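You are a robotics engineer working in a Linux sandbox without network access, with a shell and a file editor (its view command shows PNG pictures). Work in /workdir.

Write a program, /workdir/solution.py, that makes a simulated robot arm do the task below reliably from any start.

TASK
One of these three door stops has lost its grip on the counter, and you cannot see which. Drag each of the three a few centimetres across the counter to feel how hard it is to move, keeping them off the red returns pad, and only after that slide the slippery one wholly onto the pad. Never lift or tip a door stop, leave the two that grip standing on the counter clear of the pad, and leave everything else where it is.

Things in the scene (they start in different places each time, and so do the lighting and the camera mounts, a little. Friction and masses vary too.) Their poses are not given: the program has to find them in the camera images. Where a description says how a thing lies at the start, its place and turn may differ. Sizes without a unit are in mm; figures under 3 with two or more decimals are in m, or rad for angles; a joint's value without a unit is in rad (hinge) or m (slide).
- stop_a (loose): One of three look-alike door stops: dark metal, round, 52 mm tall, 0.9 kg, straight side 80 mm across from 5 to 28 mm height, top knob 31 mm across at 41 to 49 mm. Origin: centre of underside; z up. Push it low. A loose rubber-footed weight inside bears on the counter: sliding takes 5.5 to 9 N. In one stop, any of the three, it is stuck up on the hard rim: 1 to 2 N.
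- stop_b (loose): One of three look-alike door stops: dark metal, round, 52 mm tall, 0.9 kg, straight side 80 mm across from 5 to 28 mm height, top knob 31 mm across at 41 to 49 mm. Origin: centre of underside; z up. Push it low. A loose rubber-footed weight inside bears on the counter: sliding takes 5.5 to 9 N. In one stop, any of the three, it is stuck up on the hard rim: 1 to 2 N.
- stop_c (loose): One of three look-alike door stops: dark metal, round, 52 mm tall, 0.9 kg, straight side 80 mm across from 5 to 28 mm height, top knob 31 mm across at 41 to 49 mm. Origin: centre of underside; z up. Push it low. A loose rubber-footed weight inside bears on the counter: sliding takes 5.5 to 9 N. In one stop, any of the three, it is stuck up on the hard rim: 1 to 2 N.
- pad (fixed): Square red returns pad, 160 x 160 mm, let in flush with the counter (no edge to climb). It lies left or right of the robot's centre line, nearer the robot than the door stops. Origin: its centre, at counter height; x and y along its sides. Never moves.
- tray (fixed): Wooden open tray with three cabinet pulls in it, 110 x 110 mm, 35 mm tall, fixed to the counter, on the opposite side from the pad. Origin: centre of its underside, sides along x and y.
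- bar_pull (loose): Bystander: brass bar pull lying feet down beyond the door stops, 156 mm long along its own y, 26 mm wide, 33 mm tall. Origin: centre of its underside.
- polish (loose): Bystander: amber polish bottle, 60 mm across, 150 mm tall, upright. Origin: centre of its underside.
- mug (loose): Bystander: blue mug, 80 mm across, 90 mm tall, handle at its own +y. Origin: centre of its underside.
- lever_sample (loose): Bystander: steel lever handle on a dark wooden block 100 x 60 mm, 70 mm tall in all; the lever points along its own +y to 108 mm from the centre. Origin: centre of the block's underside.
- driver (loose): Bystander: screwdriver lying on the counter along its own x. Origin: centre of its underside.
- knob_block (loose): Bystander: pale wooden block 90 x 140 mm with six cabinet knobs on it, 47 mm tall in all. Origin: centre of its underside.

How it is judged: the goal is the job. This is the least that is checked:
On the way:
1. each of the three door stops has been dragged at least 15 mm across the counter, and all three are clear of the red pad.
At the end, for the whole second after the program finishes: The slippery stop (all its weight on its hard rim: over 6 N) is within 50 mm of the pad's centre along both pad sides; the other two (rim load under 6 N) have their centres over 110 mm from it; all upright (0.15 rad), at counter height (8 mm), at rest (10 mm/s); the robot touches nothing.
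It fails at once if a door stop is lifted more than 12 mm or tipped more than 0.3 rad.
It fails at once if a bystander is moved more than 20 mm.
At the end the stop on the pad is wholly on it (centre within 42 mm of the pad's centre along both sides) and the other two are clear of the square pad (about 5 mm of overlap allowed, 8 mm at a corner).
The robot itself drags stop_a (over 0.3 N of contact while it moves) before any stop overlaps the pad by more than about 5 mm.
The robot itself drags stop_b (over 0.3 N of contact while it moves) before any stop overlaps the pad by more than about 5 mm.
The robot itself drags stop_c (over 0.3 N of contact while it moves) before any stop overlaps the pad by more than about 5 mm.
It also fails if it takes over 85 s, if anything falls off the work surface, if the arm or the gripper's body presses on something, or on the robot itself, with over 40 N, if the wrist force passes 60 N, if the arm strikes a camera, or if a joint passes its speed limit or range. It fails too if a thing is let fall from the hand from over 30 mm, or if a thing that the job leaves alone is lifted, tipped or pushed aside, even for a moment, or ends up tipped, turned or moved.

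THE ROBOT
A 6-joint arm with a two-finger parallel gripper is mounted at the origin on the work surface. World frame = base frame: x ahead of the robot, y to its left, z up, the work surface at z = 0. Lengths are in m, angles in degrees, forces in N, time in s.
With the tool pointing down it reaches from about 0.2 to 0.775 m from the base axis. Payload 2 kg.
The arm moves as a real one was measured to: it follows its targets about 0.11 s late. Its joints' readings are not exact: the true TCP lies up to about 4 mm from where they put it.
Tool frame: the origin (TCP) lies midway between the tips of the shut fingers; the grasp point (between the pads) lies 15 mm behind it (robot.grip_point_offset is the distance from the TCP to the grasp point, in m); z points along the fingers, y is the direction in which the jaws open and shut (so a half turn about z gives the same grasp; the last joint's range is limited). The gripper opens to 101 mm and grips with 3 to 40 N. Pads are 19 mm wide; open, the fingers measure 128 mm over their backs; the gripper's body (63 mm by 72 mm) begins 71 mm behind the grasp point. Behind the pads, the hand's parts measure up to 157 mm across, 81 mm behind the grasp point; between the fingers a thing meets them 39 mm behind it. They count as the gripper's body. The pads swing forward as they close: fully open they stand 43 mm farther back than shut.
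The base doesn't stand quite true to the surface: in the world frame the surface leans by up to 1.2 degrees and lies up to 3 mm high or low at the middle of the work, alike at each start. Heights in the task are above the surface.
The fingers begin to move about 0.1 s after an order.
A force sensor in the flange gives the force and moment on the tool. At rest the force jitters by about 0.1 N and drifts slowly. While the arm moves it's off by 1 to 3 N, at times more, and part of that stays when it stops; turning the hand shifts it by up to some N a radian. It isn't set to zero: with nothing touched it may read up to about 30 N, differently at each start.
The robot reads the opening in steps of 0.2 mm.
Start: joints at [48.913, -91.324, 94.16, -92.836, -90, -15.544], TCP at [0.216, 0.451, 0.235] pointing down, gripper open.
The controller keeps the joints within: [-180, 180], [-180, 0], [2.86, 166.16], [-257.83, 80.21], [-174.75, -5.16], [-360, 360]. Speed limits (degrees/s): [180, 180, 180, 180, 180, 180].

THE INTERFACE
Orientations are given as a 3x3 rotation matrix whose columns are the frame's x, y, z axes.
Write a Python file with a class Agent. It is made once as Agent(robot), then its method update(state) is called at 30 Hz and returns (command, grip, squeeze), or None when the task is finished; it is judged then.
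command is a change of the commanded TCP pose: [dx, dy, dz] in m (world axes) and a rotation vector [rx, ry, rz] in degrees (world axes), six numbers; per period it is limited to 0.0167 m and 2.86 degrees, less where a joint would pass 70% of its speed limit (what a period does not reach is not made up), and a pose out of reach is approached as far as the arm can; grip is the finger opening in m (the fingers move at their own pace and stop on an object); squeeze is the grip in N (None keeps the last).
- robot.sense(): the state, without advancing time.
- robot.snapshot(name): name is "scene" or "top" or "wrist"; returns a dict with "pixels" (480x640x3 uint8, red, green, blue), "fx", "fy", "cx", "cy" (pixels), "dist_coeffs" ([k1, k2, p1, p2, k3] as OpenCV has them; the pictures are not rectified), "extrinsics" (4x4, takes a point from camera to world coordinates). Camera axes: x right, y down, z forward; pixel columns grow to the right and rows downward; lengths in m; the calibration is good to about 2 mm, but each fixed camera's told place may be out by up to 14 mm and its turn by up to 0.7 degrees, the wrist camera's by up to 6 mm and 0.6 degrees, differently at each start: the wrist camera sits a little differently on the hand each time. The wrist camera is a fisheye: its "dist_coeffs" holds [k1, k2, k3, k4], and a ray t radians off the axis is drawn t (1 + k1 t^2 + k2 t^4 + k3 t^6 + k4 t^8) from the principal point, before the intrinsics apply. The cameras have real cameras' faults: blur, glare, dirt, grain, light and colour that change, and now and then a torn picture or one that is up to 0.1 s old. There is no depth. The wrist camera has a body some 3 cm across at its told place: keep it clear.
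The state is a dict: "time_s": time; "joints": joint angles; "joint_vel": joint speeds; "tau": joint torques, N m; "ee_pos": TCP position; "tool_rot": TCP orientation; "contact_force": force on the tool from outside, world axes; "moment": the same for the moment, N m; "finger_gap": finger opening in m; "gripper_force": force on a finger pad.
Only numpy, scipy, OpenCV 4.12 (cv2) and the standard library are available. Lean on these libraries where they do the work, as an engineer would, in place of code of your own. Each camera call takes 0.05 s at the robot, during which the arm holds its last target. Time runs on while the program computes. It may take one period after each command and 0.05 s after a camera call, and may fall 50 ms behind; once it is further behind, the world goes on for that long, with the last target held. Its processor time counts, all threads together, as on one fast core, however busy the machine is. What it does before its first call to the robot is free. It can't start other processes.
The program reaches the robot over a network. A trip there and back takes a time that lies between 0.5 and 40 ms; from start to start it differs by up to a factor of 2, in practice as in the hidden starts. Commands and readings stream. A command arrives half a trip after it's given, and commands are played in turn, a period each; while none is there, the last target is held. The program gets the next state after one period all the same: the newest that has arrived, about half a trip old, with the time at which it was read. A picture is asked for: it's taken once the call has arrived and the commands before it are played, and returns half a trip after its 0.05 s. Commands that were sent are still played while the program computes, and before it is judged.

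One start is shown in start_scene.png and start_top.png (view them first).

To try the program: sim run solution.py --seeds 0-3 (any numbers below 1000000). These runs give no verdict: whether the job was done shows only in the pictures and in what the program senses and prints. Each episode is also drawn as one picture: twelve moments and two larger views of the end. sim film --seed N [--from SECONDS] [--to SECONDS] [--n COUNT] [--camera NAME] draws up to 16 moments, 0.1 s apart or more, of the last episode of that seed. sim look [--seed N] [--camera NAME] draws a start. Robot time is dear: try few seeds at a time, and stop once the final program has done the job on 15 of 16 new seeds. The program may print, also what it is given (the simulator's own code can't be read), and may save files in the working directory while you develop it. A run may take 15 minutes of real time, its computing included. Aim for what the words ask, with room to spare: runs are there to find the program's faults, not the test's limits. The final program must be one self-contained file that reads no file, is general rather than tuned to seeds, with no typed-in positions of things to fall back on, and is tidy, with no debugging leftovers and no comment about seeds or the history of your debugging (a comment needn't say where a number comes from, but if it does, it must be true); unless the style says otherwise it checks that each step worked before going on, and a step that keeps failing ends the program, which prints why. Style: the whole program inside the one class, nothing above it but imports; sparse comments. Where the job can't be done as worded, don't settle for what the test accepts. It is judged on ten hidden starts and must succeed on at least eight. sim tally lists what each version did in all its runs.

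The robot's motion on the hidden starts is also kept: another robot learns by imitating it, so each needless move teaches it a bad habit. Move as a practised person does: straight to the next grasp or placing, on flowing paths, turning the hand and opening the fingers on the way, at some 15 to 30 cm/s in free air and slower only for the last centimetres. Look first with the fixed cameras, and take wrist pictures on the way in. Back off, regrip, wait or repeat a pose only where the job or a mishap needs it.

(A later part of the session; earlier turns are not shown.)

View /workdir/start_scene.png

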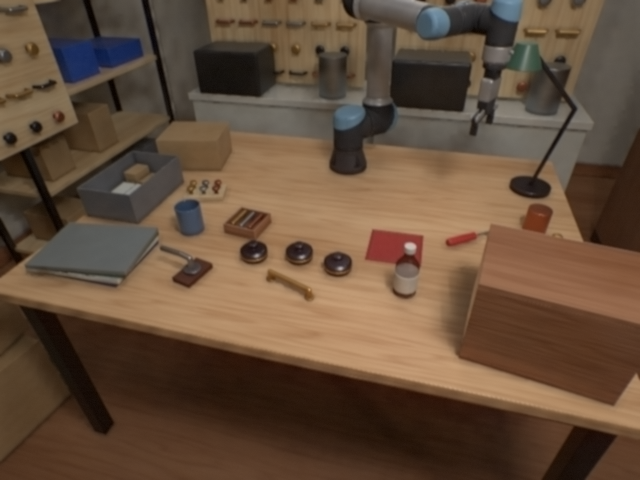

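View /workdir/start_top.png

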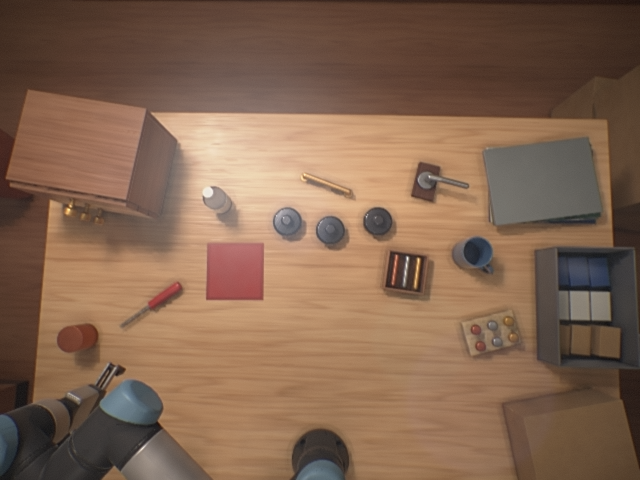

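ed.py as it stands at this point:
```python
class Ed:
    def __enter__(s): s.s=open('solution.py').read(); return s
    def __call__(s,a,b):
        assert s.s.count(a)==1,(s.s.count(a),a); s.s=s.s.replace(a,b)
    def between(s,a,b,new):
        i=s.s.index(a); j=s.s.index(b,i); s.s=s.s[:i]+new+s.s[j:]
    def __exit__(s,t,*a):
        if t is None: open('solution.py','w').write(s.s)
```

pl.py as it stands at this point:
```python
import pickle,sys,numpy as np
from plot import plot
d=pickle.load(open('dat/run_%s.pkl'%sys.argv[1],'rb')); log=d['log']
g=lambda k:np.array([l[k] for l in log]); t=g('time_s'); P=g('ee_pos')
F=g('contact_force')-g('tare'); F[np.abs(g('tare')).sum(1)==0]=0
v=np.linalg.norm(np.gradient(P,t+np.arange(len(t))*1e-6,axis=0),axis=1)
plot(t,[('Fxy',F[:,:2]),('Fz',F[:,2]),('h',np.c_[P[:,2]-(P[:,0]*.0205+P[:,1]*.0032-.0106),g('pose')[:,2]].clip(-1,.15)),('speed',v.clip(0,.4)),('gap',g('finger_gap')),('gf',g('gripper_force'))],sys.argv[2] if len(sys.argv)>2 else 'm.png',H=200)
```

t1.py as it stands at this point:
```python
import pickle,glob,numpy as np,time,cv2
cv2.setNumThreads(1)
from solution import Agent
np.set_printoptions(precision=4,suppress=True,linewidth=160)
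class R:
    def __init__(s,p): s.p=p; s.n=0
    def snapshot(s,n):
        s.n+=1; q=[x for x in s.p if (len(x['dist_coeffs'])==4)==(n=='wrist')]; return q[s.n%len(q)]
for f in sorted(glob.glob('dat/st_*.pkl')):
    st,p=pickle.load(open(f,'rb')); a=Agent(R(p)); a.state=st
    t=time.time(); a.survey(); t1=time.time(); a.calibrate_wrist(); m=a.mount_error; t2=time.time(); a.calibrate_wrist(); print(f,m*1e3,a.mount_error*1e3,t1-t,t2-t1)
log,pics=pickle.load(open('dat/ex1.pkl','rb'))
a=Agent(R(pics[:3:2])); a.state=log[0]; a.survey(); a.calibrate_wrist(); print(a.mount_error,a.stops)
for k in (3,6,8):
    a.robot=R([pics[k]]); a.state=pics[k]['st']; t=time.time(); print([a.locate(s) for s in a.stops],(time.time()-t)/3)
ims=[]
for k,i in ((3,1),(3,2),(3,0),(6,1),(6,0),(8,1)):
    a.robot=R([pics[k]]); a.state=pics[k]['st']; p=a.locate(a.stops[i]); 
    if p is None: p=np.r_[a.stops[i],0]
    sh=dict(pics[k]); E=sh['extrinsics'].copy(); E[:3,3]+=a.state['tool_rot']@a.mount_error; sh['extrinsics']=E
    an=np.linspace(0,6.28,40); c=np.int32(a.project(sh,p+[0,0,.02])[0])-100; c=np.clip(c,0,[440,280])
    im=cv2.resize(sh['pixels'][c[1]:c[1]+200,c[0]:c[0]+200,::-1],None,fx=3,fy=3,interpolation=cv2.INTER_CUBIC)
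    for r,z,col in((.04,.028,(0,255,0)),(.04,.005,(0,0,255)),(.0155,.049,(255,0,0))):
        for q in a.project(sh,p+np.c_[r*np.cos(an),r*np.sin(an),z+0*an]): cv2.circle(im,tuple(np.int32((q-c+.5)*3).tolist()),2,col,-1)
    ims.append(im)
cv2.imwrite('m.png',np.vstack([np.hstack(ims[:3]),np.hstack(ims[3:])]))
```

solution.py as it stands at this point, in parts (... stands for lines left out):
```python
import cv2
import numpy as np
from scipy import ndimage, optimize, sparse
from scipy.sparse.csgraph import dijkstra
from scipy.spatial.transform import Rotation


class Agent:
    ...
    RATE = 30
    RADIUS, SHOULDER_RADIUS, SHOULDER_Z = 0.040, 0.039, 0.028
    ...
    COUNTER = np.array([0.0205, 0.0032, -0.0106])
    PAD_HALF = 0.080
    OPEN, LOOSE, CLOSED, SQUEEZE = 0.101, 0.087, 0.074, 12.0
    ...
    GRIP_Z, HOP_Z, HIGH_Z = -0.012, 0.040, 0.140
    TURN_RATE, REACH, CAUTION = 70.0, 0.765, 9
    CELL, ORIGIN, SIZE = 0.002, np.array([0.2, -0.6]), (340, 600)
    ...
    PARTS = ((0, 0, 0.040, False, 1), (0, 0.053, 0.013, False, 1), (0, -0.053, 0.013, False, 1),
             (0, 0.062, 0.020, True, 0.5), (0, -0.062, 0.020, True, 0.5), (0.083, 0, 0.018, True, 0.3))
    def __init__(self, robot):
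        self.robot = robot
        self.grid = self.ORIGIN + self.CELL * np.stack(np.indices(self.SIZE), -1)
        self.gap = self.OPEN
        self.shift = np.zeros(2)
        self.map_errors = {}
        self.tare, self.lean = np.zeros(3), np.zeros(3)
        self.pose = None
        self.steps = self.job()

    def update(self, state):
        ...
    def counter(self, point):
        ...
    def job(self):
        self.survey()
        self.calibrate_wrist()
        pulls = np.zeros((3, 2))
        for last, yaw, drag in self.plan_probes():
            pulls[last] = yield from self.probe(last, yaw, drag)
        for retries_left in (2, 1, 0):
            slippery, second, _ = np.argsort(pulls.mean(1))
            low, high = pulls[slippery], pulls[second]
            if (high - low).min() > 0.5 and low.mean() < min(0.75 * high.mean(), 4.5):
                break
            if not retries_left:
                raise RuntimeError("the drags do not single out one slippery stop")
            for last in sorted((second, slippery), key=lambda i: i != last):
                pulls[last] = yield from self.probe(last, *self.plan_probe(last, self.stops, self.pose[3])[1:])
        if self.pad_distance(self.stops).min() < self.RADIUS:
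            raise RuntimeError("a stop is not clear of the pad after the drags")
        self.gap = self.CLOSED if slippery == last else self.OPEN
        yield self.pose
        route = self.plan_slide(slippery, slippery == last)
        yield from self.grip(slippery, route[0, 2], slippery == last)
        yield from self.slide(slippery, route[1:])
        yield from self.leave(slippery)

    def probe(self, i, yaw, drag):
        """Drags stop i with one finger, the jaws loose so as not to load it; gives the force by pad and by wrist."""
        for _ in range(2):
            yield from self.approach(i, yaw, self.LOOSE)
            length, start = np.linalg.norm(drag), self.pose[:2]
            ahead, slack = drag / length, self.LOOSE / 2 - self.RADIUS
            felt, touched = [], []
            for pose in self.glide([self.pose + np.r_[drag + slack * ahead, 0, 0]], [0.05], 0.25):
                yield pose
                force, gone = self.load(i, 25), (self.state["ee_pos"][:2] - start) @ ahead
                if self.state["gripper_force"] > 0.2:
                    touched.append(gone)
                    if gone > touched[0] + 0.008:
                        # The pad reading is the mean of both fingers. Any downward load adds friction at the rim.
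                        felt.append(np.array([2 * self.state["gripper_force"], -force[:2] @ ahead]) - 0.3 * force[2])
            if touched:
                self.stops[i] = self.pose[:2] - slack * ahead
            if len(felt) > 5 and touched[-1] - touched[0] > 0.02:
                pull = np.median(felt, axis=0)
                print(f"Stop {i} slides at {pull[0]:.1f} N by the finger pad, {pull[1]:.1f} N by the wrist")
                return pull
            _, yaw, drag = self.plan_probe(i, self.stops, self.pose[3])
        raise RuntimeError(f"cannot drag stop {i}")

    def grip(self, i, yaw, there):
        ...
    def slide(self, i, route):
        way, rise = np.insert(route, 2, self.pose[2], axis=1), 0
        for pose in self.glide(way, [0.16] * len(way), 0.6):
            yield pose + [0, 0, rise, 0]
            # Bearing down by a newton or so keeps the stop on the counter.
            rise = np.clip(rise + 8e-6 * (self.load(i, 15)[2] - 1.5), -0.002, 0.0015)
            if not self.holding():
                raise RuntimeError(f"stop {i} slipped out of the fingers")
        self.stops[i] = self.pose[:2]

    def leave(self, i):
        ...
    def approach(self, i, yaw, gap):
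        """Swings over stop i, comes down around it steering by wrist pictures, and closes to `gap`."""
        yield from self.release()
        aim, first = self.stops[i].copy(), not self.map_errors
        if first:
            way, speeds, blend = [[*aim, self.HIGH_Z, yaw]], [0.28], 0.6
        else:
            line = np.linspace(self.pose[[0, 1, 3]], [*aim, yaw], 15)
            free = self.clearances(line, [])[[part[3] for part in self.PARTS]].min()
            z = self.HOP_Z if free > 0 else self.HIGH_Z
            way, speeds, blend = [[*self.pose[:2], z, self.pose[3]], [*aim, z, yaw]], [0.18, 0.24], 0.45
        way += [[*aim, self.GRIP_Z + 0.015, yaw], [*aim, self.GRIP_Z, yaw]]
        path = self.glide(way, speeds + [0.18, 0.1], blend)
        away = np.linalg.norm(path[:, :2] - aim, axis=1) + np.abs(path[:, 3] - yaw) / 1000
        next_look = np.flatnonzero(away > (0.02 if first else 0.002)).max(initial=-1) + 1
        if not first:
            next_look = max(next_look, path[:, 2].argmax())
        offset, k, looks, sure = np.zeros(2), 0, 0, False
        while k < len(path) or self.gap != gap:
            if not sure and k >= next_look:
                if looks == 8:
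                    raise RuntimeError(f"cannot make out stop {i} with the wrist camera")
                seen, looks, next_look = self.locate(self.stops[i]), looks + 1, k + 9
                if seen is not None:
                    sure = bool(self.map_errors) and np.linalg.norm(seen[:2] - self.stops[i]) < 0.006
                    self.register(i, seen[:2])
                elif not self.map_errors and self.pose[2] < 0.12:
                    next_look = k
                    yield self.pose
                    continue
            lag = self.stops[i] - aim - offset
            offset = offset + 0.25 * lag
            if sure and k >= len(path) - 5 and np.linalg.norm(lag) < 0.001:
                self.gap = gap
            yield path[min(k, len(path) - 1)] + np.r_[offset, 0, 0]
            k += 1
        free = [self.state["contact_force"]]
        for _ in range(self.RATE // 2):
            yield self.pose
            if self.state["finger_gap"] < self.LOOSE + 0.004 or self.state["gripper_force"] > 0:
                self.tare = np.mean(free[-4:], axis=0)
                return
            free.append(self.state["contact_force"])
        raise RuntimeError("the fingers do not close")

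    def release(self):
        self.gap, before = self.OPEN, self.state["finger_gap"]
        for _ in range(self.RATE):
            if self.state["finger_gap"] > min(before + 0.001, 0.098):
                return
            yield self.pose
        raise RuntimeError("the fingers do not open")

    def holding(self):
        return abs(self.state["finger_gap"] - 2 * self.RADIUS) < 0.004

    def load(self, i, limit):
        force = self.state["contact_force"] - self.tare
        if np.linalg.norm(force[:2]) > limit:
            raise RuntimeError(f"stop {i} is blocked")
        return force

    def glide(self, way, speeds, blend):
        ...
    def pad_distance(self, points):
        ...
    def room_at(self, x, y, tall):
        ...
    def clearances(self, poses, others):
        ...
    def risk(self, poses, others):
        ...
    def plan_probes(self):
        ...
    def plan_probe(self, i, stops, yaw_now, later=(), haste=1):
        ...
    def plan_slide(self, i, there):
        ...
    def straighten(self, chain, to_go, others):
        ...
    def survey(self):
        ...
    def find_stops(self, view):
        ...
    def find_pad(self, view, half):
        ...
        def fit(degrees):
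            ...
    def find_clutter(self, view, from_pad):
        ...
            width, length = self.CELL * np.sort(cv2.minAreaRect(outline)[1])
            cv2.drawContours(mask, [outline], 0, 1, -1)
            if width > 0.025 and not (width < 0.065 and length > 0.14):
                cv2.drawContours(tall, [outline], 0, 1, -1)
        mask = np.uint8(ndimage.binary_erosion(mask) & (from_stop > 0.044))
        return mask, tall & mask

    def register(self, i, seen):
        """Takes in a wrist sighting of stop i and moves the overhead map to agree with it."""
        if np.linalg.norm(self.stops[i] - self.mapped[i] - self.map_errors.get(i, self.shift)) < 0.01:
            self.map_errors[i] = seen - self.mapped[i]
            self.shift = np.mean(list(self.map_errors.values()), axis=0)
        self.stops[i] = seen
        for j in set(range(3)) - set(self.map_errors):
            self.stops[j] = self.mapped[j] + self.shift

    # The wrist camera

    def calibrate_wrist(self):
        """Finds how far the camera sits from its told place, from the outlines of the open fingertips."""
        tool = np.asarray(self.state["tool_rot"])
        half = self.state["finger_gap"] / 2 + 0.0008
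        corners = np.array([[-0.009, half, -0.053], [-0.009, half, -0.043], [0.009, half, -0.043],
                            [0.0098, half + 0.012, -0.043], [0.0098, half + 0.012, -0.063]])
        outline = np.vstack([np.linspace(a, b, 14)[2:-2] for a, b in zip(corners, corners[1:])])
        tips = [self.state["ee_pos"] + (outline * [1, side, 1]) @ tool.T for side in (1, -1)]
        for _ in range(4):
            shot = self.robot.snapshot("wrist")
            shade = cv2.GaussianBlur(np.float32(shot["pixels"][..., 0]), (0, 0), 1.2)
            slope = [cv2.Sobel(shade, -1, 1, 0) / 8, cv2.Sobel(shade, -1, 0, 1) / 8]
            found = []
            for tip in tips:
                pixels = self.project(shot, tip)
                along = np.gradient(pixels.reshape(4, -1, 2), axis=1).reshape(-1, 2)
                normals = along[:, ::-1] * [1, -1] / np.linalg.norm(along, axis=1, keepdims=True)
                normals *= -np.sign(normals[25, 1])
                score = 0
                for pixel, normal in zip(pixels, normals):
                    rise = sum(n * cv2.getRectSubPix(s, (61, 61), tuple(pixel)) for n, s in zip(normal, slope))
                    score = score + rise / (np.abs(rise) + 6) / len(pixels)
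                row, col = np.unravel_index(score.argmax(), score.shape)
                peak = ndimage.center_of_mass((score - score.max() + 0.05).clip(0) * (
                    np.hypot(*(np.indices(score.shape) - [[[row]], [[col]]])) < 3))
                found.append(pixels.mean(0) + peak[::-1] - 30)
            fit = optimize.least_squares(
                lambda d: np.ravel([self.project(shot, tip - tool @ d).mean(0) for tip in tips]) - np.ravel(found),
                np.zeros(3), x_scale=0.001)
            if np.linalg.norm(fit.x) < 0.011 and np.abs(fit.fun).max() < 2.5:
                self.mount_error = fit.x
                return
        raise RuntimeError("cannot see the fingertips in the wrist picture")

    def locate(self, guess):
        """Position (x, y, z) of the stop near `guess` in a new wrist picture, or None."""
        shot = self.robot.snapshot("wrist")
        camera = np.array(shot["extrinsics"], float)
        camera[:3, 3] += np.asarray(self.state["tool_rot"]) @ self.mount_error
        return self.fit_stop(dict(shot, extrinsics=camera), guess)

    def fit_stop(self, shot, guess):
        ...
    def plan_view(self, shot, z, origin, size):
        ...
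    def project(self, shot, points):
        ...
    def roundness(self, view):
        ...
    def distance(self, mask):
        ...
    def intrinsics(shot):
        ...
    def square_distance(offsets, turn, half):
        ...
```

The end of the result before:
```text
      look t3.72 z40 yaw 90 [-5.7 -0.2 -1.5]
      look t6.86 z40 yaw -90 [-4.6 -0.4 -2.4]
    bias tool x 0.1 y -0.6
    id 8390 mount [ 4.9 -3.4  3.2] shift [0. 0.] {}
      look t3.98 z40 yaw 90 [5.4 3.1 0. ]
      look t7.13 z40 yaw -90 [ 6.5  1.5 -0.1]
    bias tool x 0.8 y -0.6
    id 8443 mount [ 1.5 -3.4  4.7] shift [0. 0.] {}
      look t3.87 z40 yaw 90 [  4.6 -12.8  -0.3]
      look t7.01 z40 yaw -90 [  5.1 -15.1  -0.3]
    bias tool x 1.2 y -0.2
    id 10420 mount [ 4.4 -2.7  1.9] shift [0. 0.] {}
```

```bash
cd /workdir; python3 - <<'E'
from ed import Ed
with Ed() as r:
    r("""            low, high = pulls[slippery], pulls[second]
            if (high - low).min() > 0.5 and low.mean() < min(0.75 * high.mean(), 4.5):
""","""            lead = pulls[second] - pulls[slippery]
            if lead.min() > 0.3 and lead.mean() > 1:
""")
    r("offset, k, looks, sure = np.zeros(2), 0, 0, False","offset, drift, k, looks, sure = np.zeros(2), np.zeros(2), 0, 0, False")
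    r("            offset = offset + 0.25 * lag\n","            drift += 0.4 * (0.18 * lag - drift)\n            offset += drift\n")
    r("""        if np.linalg.norm(self.stops[i] - self.mapped[i] - self.map_errors.get(i, self.shift)) < 0.01:
""","""        if i not in self.dragged:
""")
    r("""            if touched:
""","""            if touched:
                self.dragged.add(i)
""")
    r("        self.map_errors = {}\n","        self.map_errors, self.dragged = {}, set()\n")
E
cat solution.py dbg_tail.py > dbg.py; sim run dbg.py --seeds 11,23,72,79,65,10 | tee o.txt | grep -v drawn
cat > ends.py <<'E'
import sys,re,cv2,numpy as np
fs=re.findall(r'seed (\d+) drawn, picture: (\S+)',open('o.txt').read()); ims=[]
for s,f in fs:
    im=cv2.imread(f)[675:]; a=cv2.resize(im[:,:600],None,fx=.67,fy=.67,interpolation=cv2.INTER_AREA); b=cv2.resize(im[90:330,700:1120],(528,a.shape[0]))
    im=np.hstack([a,b]); cv2.putText(im,s,(5,40),0,.9,(255,255,255),2); ims.append(im)
if len(ims)%2: ims.append(ims[0]*0)
cv2.imwrite('m.png',np.vstack([np.hstack(ims[i:i+2]) for i in range(0,len(ims),2)]))
E
python3 ends.py
```

View /workdir/m.png

```text
seed 11: ran (19.9 s, 0.09 s of it while the program computed)
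  peaks (forces smoothed over 0.04 s; joint_speed as a share of its limit): {'wrist_N': 9.89, 'joint_speed': 0.49}
  printed:
      look t2.21 z139 yaw 122 [17.   3.9  0.2]
      look t2.59 z94 yaw 124 [ 2.4 -1.  -5. ]
    Stop 0 slides at 3.7 N by the finger pad, 3.8 N by the wrist
      look t6.31 z25 yaw 65 [-1.9 -2.9 -0.9]
    Stop 1 slides at 7.0 N by the finger pad, 7.9 N by the wrist
      look t9.22 z25 yaw 64 [-0.9 -1.3 -0.9]
    Stop 2 slides at 6.8 N by the finger pad, 6.7 N by the wrist
      look t12.79 z24 yaw 20 [-0.2 -1.5 -1. ]
      look t18.51 z60 yaw 94 [-0.4  1.6 -0.5]
    Done: stop 0 stands 10 mm inside the pad's edge
    id 12613 mount [ 7.  -3.3 -0.4] shift [18.3  1. ] {0: [19.5, 2.9], 1: [17.6, -0.0], 2: [17.7, 0.2]}
seed 23: ran (18.12 s, 0.12 s of it while the program computed)
  peaks (forces smoothed over 0.04 s; joint_speed as a share of its limit): {'wrist_N': 8.36, 'joint_speed': 0.43}
  printed:
      look t2.71 z139 yaw 64 [ 3.  10.2 -1. ]
      look t3.09 z96 yaw 64 [-0.3  0.5 -1.1]
    Stop 1 slides at 6.5 N by the finger pad, 6.8 N by the wrist
      look t6.47 z24 yaw 55 [ 0.4 -1.7 -0.9]
    Stop 0 slides at 3.8 N by the finger pad, 4.0 N by the wrist
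      look t9.39 z25 yaw 45 [ 2.7 -0.3 -0.7]
    Stop 2 slides at 5.5 N by the finger pad, 6.0 N by the wrist
      look t12.57 z25 yaw 44 [-1.5 -1.  -0.9]
      look t16.73 z60 yaw 104 [ 0.1  0.4 -0.8]
    Done: stop 0 stands 37 mm inside the pad's edge
    id 21943 mount [ 2.6 -2.1  5.7] shift [3.7 9.8] {1: [2.6, 10.7], 0: [3.0, 9.0], 2: [5.5, 9.5]}
seed 72: ran (20.48 s, 0.07 s of it while the program computed)
  peaks (forces smoothed over 0.04 s; joint_speed as a share of its limit): {'wrist_N': 7.59, 'joint_speed': 0.4}
  printed:
      look t2.70 z140 yaw 74 [-8.   3.2 -0.6]
      look t3.09 z97 yaw 74 [ 0.1 -0.   1.3]
    Stop 2 slides at 3.4 N by the finger pad, 3.5 N by the wrist
      look t6.46 z25 yaw 84 [-0.8  1.1 -0.3]
    Stop 1 slides at 5.4 N by the finger pad, 6.0 N by the wrist
      look t9.48 z27 yaw 84 [ 1.3  1.  -0.5]
    Stop 0 slides at 5.6 N by the finger pad, 5.1 N by the wrist
      look t12.95 z24 yaw 40 [ 1.7  3.4 -2.4]
      look t19.07 z60 yaw -36 [-4.7  3.8 -0.6]
    Done: stop 2 stands 31 mm inside the pad's edge
    id 6749 mount [-1.3 -2.3  3.8] shift [-7.9  4.1] {2: [-7.9, 3.2], 1: [-8.8, 4.3], 0: [-7.0, 4.8]}
seed 79: ran (19.01 s, 0.07 s of it while the program computed)
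  peaks (forces smoothed over 0.04 s; joint_speed as a share of its limit): {'wrist_N': 7.62, 'joint_speed': 0.4}
  printed:
      look t2.87 z139 yaw 35 [10.1 -8.5 -1.7]
      look t3.26 z95 yaw 34 [-0.1  0.1 -1.5]
    Stop 0 slides at 6.5 N by the finger pad, 6.5 N by the wrist
      look t6.78 z24 yaw 44 [-1.  -0.2 -1.3]
    Stop 2 slides at 3.3 N by the finger pad, 3.5 N by the wrist
      look t9.79 z23 yaw 74 [-1.7  0.6 -0.6]
    Stop 1 slides at 5.9 N by the finger pad, 5.8 N by the wrist
      look t12.75 z27 yaw 74 [-2.2 -1.7 -0.7]
      look t17.60 z60 yaw 74 [-0.2 -0.5 -1.2]
    Done: stop 2 stands 21 mm inside the pad's edge
    id 2542 mount [ 6.4 -0.2 -0.7] shift [ 8.9 -8.2] {0: [10.0, -8.3], 2: [9.0, -8.5], 1: [7.8, -7.8]}
seed 65: ran (16.44 s, 0.07 s of it while the program computed)
  peaks (forces smoothed over 0.04 s; joint_speed as a share of its limit): {'wrist_N': 7.82, 'joint_speed': 0.38}
  printed:
      look t2.45 z139 yaw 132 [-7.4 -0.8 -1.1]
      look t2.83 z94 yaw 134 [ 0.1 -0.5 -0.2]
    Stop 2 slides at 6.1 N by the finger pad, 6.7 N by the wrist
      look t6.28 z27 yaw 144 [ 0.6 -1.6 -0.4]
    Stop 0 slides at 5.4 N by the finger pad, 5.4 N by the wrist
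      look t9.33 z25 yaw 135 [ 2.5 -1.3 -1. ]
    Stop 1 slides at 3.3 N by the finger pad, 3.1 N by the wrist
      look t15.05 z60 yaw 134 [ 0.8 -1.2 -0.1]
    Done: stop 1 stands 37 mm inside the pad's edge
    id 1023 mount [2.9 1.6 3.4] shift [-6.2 -2.5] {2: [-7.3, -1.3], 0: [-6.7, -2.9], 1: [-4.5, -3.4]}
seed 10: ran (18.48 s, 0.1 s of it while the program computed)
  peaks (forces smoothed over 0.04 s; joint_speed as a share of its limit): {'wrist_N': 6.39, 'joint_speed': 0.45}
  printed:
      look t3.11 z140 yaw 84 [ 2.1 -2.3 -2.4]
      look t3.49 z98 yaw 84 [ 0.1  0.1 -0.7]
    Stop 0 slides at 6.1 N by the finger pad, 6.5 N by the wrist
      look t7.24 z25 yaw 25 [ 0.7  1.5 -0.6]
    Stop 1 slides at 3.7 N by the finger pad, 3.8 N by the wrist
      look t10.12 z23 yaw 34 [-0.7  2.2 -0.9]
    Stop 2 slides at 5.7 N by the finger pad, 5.8 N by the wrist
      look t13.07 z26 yaw 34 [ 2.1  1.7 -0.7]
      look t17.08 z60 yaw 34 [-0.3 -0.1 -1. ]
    Done: stop 1 stands 39 mm inside the pad's edge
    id 5413 mount [ 5.8  2.4 -1.7] shift [ 2.4 -0.7] {0: [2.3, -2.2], 1: [3.0, -0.7], 2: [1.9, 0.8]}
6 run
```

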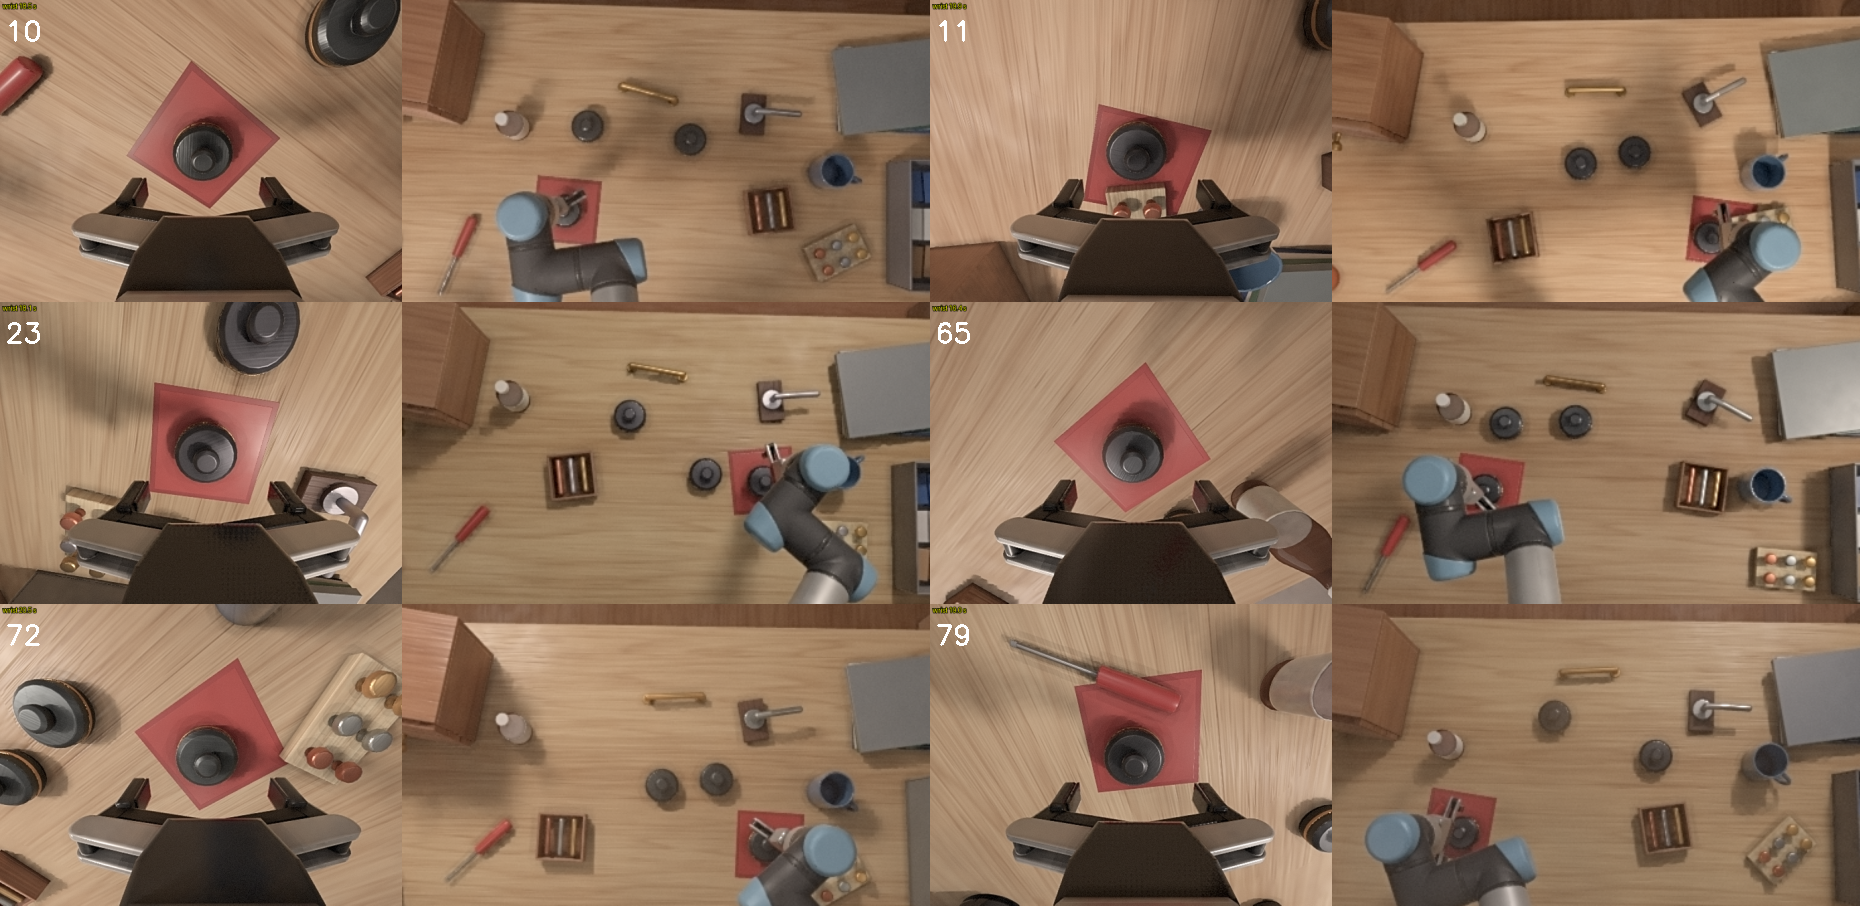

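```bash
cd /workdir; python3 pl.py 6749 m2.png; python3 - <<'E'
import pickle,numpy as np,cv2
d=pickle.load(open('dat/run_6749.pkl','rb'))
ims=[f[0]['pixels'][...,::-1] for f in d['fits']]
cv2.imwrite('m.png',np.vstack([np.hstack(ims[:3]),np.hstack(ims[3:6])]))
for l in d['log'][::6]:
    if l['time_s']>12: print('%.1f'%l['time_s'],np.round(l['pose']*[1e3,1e3,1e3,1]),l['finger_gap'],np.round(l['contact_force']-l['tare'],1))
E
```

View /workdir/m.png

```text
12.2 [580. -44.  40.  69.] 0.100794 [1.  0.8 1.3]
12.4 [594.   2.  40.  60.] 0.100794 [ 1.  -0.5 -2. ]
12.6 [608.  48.  40.  51.] 0.100794 [-0.6 -0.5  1.3]
12.8 [620.  90.  37.  43.] 0.100794 [-0.5 -2.   0.2]
13.1 [625. 106.  15.  40.] 0.100794 [ 0.9  0.8 -0.2]
13.3 [627. 109.  -8.  39.] 0.100794 [-1.2  0.  -0. ]
13.5 [627. 109. -12.  39.] 0.100794 [-0.7 -0.2 -0.8]
13.7 [627. 109. -12.  39.] 0.089238 [-0.   0.1  0.4]
13.9 [627. 109. -12.  39.] 0.07918 [ 2.5 -3.8  5.7]
14.1 [621. 111. -12.  34.] 0.07918 [ 3.8 -2.7  4.2]
14.3 [608. 115. -12.  22.] 0.07918 [ 5.2 -1.4  2.9]
14.5 [593. 120. -12.   8.] 0.07918 [ 4.1 -1.9  1.6]
14.7 [577. 125. -12.  -6.] 0.07918 [ 4.3 -1.9  2.9]
14.9 [562. 130. -12. -20.] 0.07918 [ 3.3 -1.9  2.1]
15.1 [545. 131. -12. -31.] 0.07918 [ 4.4 -2.1  1.1]
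15.3 [521. 120. -12. -35.] 0.07918 [5.1 1.4 1.1]
15.5 [495. 102. -12. -36.] 0.07918 [4.3 2.9 1.5]
15.7 [469.  84. -12. -36.] 0.07918 [2.9 3.3 3.1]
15.9 [452.  59. -11. -36.] 0.07918 [2.3 3.1 2.6]
16.1 [443.  29. -11. -36.] 0.07918 [0.9 7.1 3.9]
16.3 [435.  -2. -11. -36.] 0.07918 [1.  5.8 2.9]
16.5 [426. -33. -11. -36.] 0.07918 [0.3 5.1 3.7]
16.7 [419. -64. -11. -36.] 0.07918 [-0.2  4.5  2.5]
16.9 [416. -95. -11. -36.] 0.07918 [-0.4  5.8  4.8]
17.1 [ 415. -127.  -11.  -36.] 0.07918 [-1.7  5.6  2.8]
17.3 [ 415. -159.  -11.  -36.] 0.07918 [-0.2  6.5  4. ]
17.5 [ 415. -191.  -11.  -36.] 0.07918 [-2.   4.5  2.9]
17.7 [ 415. -222.  -11.  -36.] 0.07918 [-0.6  5.9  2.5]
17.9 [ 415. -241.  -11.  -36.] 0.07918 [-1.8  5.6  2.9]
18.1 [ 415. -244.  -11.  -36.] 0.07918 [-1.2  5.8  4.7]
18.3 [ 415. -244.  -11.  -36.] 0.07918 [-1.2  6.2  4.9]
18.5 [ 415. -244.   -1.  -36.] 0.09715599999999999 [-1.1 -0.4  0.3]
18.7 [ 415. -244.   29.  -36.] 0.100794 [-0.8 -0.7  0.5]
18.9 [ 415. -244.   56.  -36.] 0.100794 [-1.5 -1.5  0.1]
19.1 [ 415. -244.   60.  -36.] 0.100794 [-1.3 -0.3  1.9]
```

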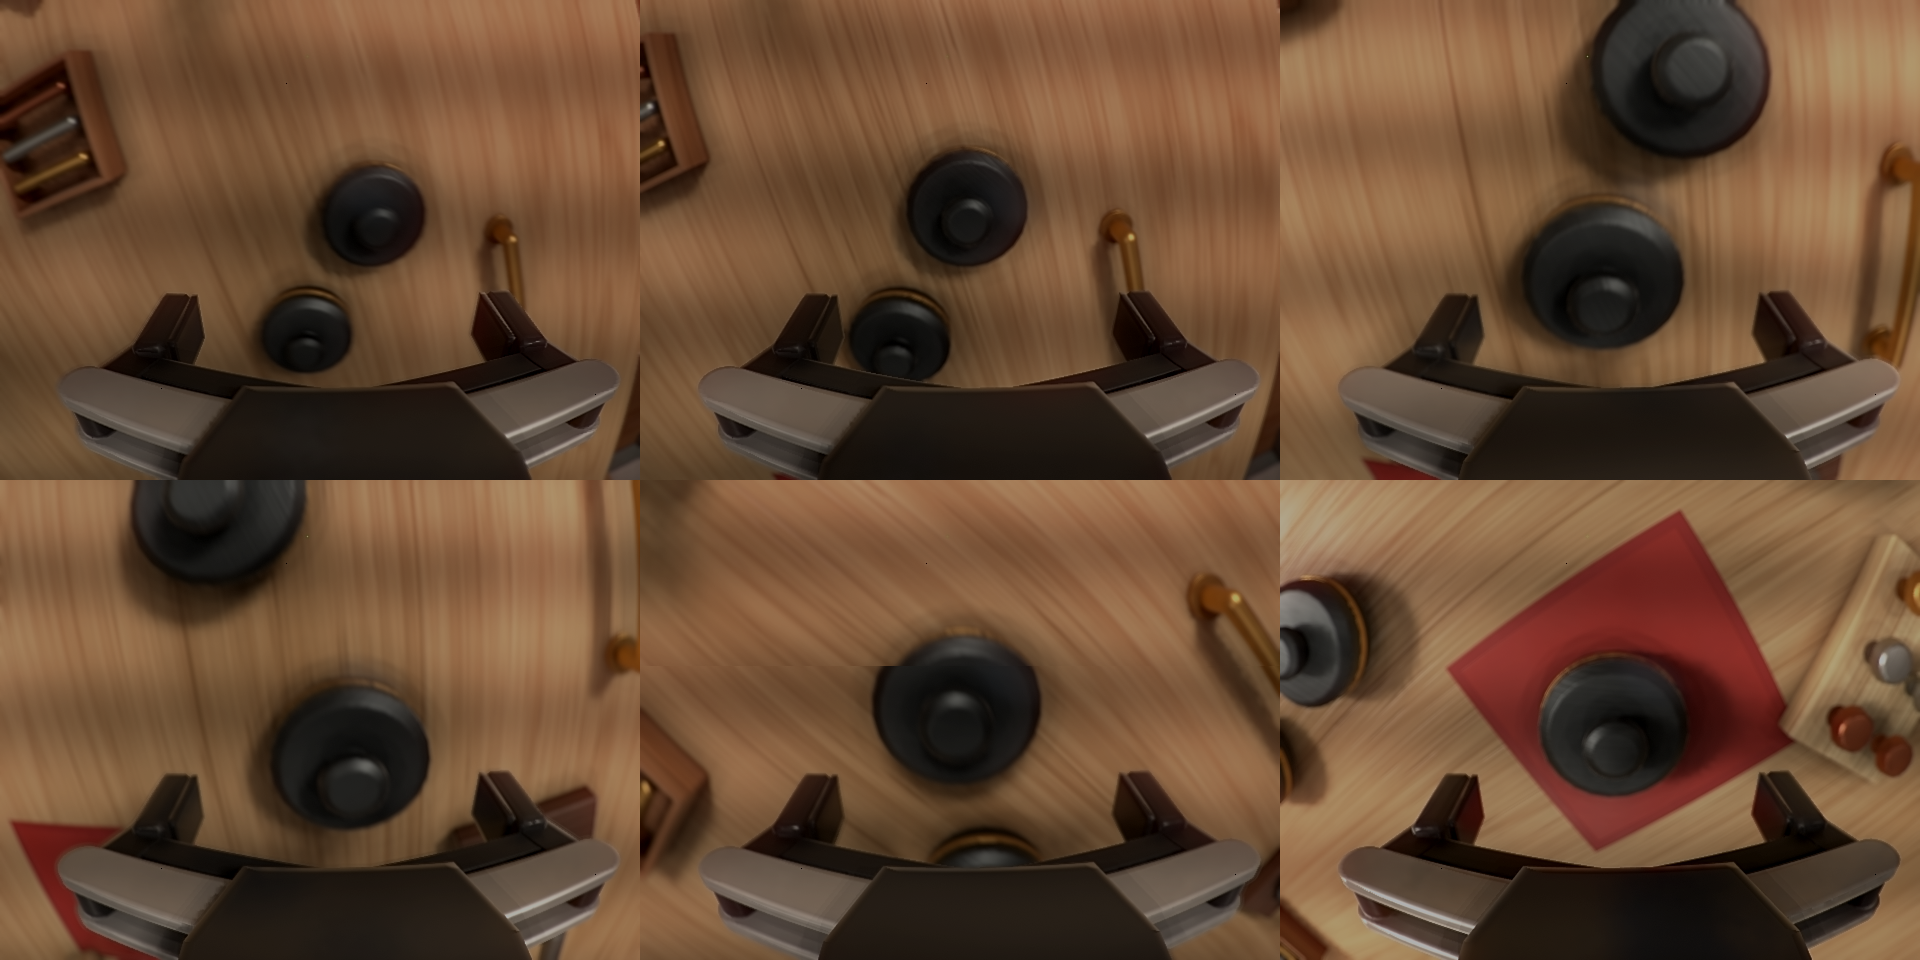

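```bash
cd /workdir; python3 - <<'E'
from ed import Ed
with Ed() as r:
    r.between("        away = np.linalg.norm(path[:, :2] - aim","        free = [self.state",'''        away = np.linalg.norm(path[:, :2] - aim, axis=1) + np.abs(path[:, 3] - yaw) / 1000
        away[:path[:, 2].argmax()] = 1
        overhead = np.flatnonzero(away > 0.002).max(initial=0)
        offset, drift = np.zeros(2), np.zeros(2)
        for k in itertools.count():
            if first and k == overhead - 4:
                self.sight(i)
            if k == overhead + (8 if first else 3):
                yield from self.confirm(i)
            lag = self.stops[i] - aim - offset
            drift += 0.4 * (0.18 * lag - drift)
            offset += drift
            if k >= len(path) - 5 and np.linalg.norm(lag) < 0.001:
                self.gap = gap
            if k >= len(path) and self.gap == gap:
                break
            yield path[min(k, len(path) - 1)] + np.r_[offset, 0, 0]
''')
    r("    def release(self):",'''    def confirm(self, i):
        """Goes on as soon as a wrist picture shows stop i where it was expected."""
        for _ in range(8):
            if self.sight(i) < 0.004:
                return
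            yield from [self.pose] * 2
        raise RuntimeError(f"cannot make out stop {i} with the wrist camera")

    def release(self):''')
    r.between("    def register(self","    # The wrist camera","")
    r("    def locate(self, guess):",'''    def sight(self, i):
        """Updates stop i from a wrist picture, moves the overhead map to agree, and returns how far off it was."""
        seen = self.locate(self.stops[i])
        if seen is None:
            return np.inf
        error, self.stops[i] = np.linalg.norm(seen[:2] - self.stops[i]), seen[:2]
        if i not in self.dragged:
            self.map_errors[i] = seen[:2] - self.mapped[i]
            self.shift = np.mean(list(self.map_errors.values()), axis=0)
        for j in set(range(3)) - set(self.map_errors):
            self.stops[j] = self.mapped[j] + self.shift
        return error

    def locate(self, guess):''')
    r("import cv2\n","import itertools\n\nimport cv2\n")
    r("(self.load(i, 15)[2] - 1.5), -0.002, 0.0015)","(self.load(i)[2] - 1.5), -0.002, 0.002)")
    r("self.load(i, 25)","self.load(i)")
    r("def load(self, i, limit)","def load(self, i)")
    r("> limit:","> 28:")
    r("np.linalg.norm(fit.x) < 0.011","np.linalg.norm(fit.x) < 0.012")
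    r("""        self.gap = self.CLOSED if slippery == last else self.OPEN
""","""        # The fingers move while the route is worked out.
        self.gap = self.CLOSED if slippery == last else self.OPEN
""")
E
cat > ex6_tail.py <<'E'

Base2=Agent
class Agent(Base2):
    np_=0; nl=0
    def probe(s,*a):
        r=yield from super().probe(*a); s.np_+=1
        return np.maximum(r,5.2) if s.np_<=3 else r
    def locate(s,g):
        r=super().locate(g); s.nl+=1
        if s.nl in (1,2,6): return None
        if s.nl==8: return r+[.006,0,0]
        return r
E
cat solution.py dbg_tail.py ex6_tail.py > dbg.py; sim run dbg.py --seeds 72 | grep -v drawn
for s in $(seq 10 49); do p=$(sim look --seed $s --camera wrist | awk '{print $2}'); mv $p looks/wr_$s.png; done
cat > t3.py <<'E'
import pickle,numpy as np,cv2
from solution import Agent
log,pics=pickle.load(open('dat/ex1.pkl','rb')); ims=[]
class R:
    def snapshot(s,n): return s.p
for i in range(10,50):
    r=R(); r.p=dict(pics[2],pixels=cv2.imread(f'looks/wr_{i}.png')[...,::-1].copy()); a=Agent(r); a.state=log[0]
    im=r.p['pixels'][...,::-1].copy()
    try:
        a.calibrate_wrist(); print(i,np.round(a.mount_error*1e3,1),end=' | ')
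        for sg in(1,-1):
            q=a.project(r.p,log[0]['ee_pos']+log[0]['tool_rot']@(np.array([.009,sg*.0512,-.043])-a.mount_error))[0]; cv2.circle(im,tuple(np.int32(q+.5).tolist()),2,(0,255,0),-1)
    except RuntimeError as e: print(i,e)
    ims.append(im[255:375,120:520])
cv2.imwrite('m.png',np.vstack([np.hstack(ims[i:i+4]) for i in range(0,40,4)]))
E
python3 t3.py
```

View /workdir/m.png

```text
seed 72: ran (25.94 s, 0.07 s of it while the program computed)
  peaks (forces smoothed over 0.04 s; joint_speed as a share of its limit): {'wrist_N': 10.08, 'joint_speed': 0.39}
  printed:
      look t2.70 z140 yaw 74 [-8.   3.2 -0.6]
      look t3.19 z79 yaw 74 [-7.9  3.1  1.4]
      look t3.36 z79 yaw 74 [-7.8  3.   1.4]
      look t3.52 z79 yaw 74 [-0.  -0.   1.3]
    Stop 2 slides at 3.5 N by the finger pad, 3.6 N by the wrist
      look t6.85 z15 yaw 84 [-1.   1.   0.1]
    Stop 1 slides at 5.4 N by the finger pad, 5.4 N by the wrist
      look t9.88 z18 yaw 84 [ 1.4  0.6 -0.1]
      look t10.03 z18 yaw 84 [1.5 0.3 0.1]
    Stop 0 slides at 5.6 N by the finger pad, 6.1 N by the wrist
      look t13.06 z15 yaw 84 [ 0.1 -2.7  0.5]
      look t13.22 z15 yaw 84 [-5.8  0.1  0.4]
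      look t13.38 z15 yaw 84 [-0.1  0.1  0.3]
    Stop 1 slides at 5.5 N by the finger pad, 6.0 N by the wrist
      look t16.44 z15 yaw 84 [-1.4 -1.7  0.7]
    Stop 2 slides at 3.4 N by the finger pad, 4.2 N by the wrist
      look t24.53 z60 yaw -51 [ 0.4 -0.6 -0.5]
    Done: stop 2 stands 34 mm inside the pad's edge
    id 6749 mount [-1.3 -2.3  3.8] shift [-7.8  3.6] {2: [-7.8, 3.0], 1: [-8.8, 4.1], 0: [-6.8, 3.8]}
1 run
10 [ 5.8  2.4 -1.7] | 11 [ 7.  -3.3 -0.4] | 12 [-0.5 -0.8  3.7] | 13 [ 1.8 -4.6  3.1] | 14 [ 4.4 -2.7  1.9] | 15 [0.5 4.2 4. ] | 16 [ 4.7 -0.4  4. ] | 17 [-2.3 -0.5  4.1] | 18 [ 4.7 -2.5  5. ] | 19 [3.4 1.8 0.8] | 20 [ 1.1 -1.5  3.3] | 21 [-0.3 -1.7  1.8] | 22 [ 4.2 -2.2 -0.8] | 23 [ 2.6 -2.   5.7] | 24 [-2.6  3.1 -1.5] | 25 [4.4 2.5 1.5] | 26 [ 6.4 -0.3  2.6] | 27 [ 1.8 -5.1 -1.2] | 28 [-0.7  1.3 -1.8] | 29 [ 4.8 -2.   3.8] | 30 [ 5.5 -1.4 -1.1] | 31 [-1.3 -6.   0.8] | 32 [ 1.2 -0.6  2.7] | 33 [-3.4 -1.6 -1.1] | 34 [5.4 1.  2. ] | 35 [ 5.9 -2.7 -1.9] | 36 [ 2.1 -3.5 -2.2] | 37 [ 3.8  0.1 -2.1] | 38 [ 4.6 -2.4  2.7] | 39 [-0.5 -4.   0.4] | 40 [ 2.9  2.6 -2.5] | 41 [-1.8 -1.4  4.1] | 42 [2.4 1.1 1.2] | 43 [-2.5 -1.4  0.9] | 44 [2.3 2.4 4.2] | 45 [ 5.1 -1.2 -0.4] | 46 [-2.1 -1.1  0.5] | 47 [ 0.1 -0.7 -3.2] | 48 [-3.   2.2 -2. ] | 49 [-0.8 -3.5  1.1] |
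```

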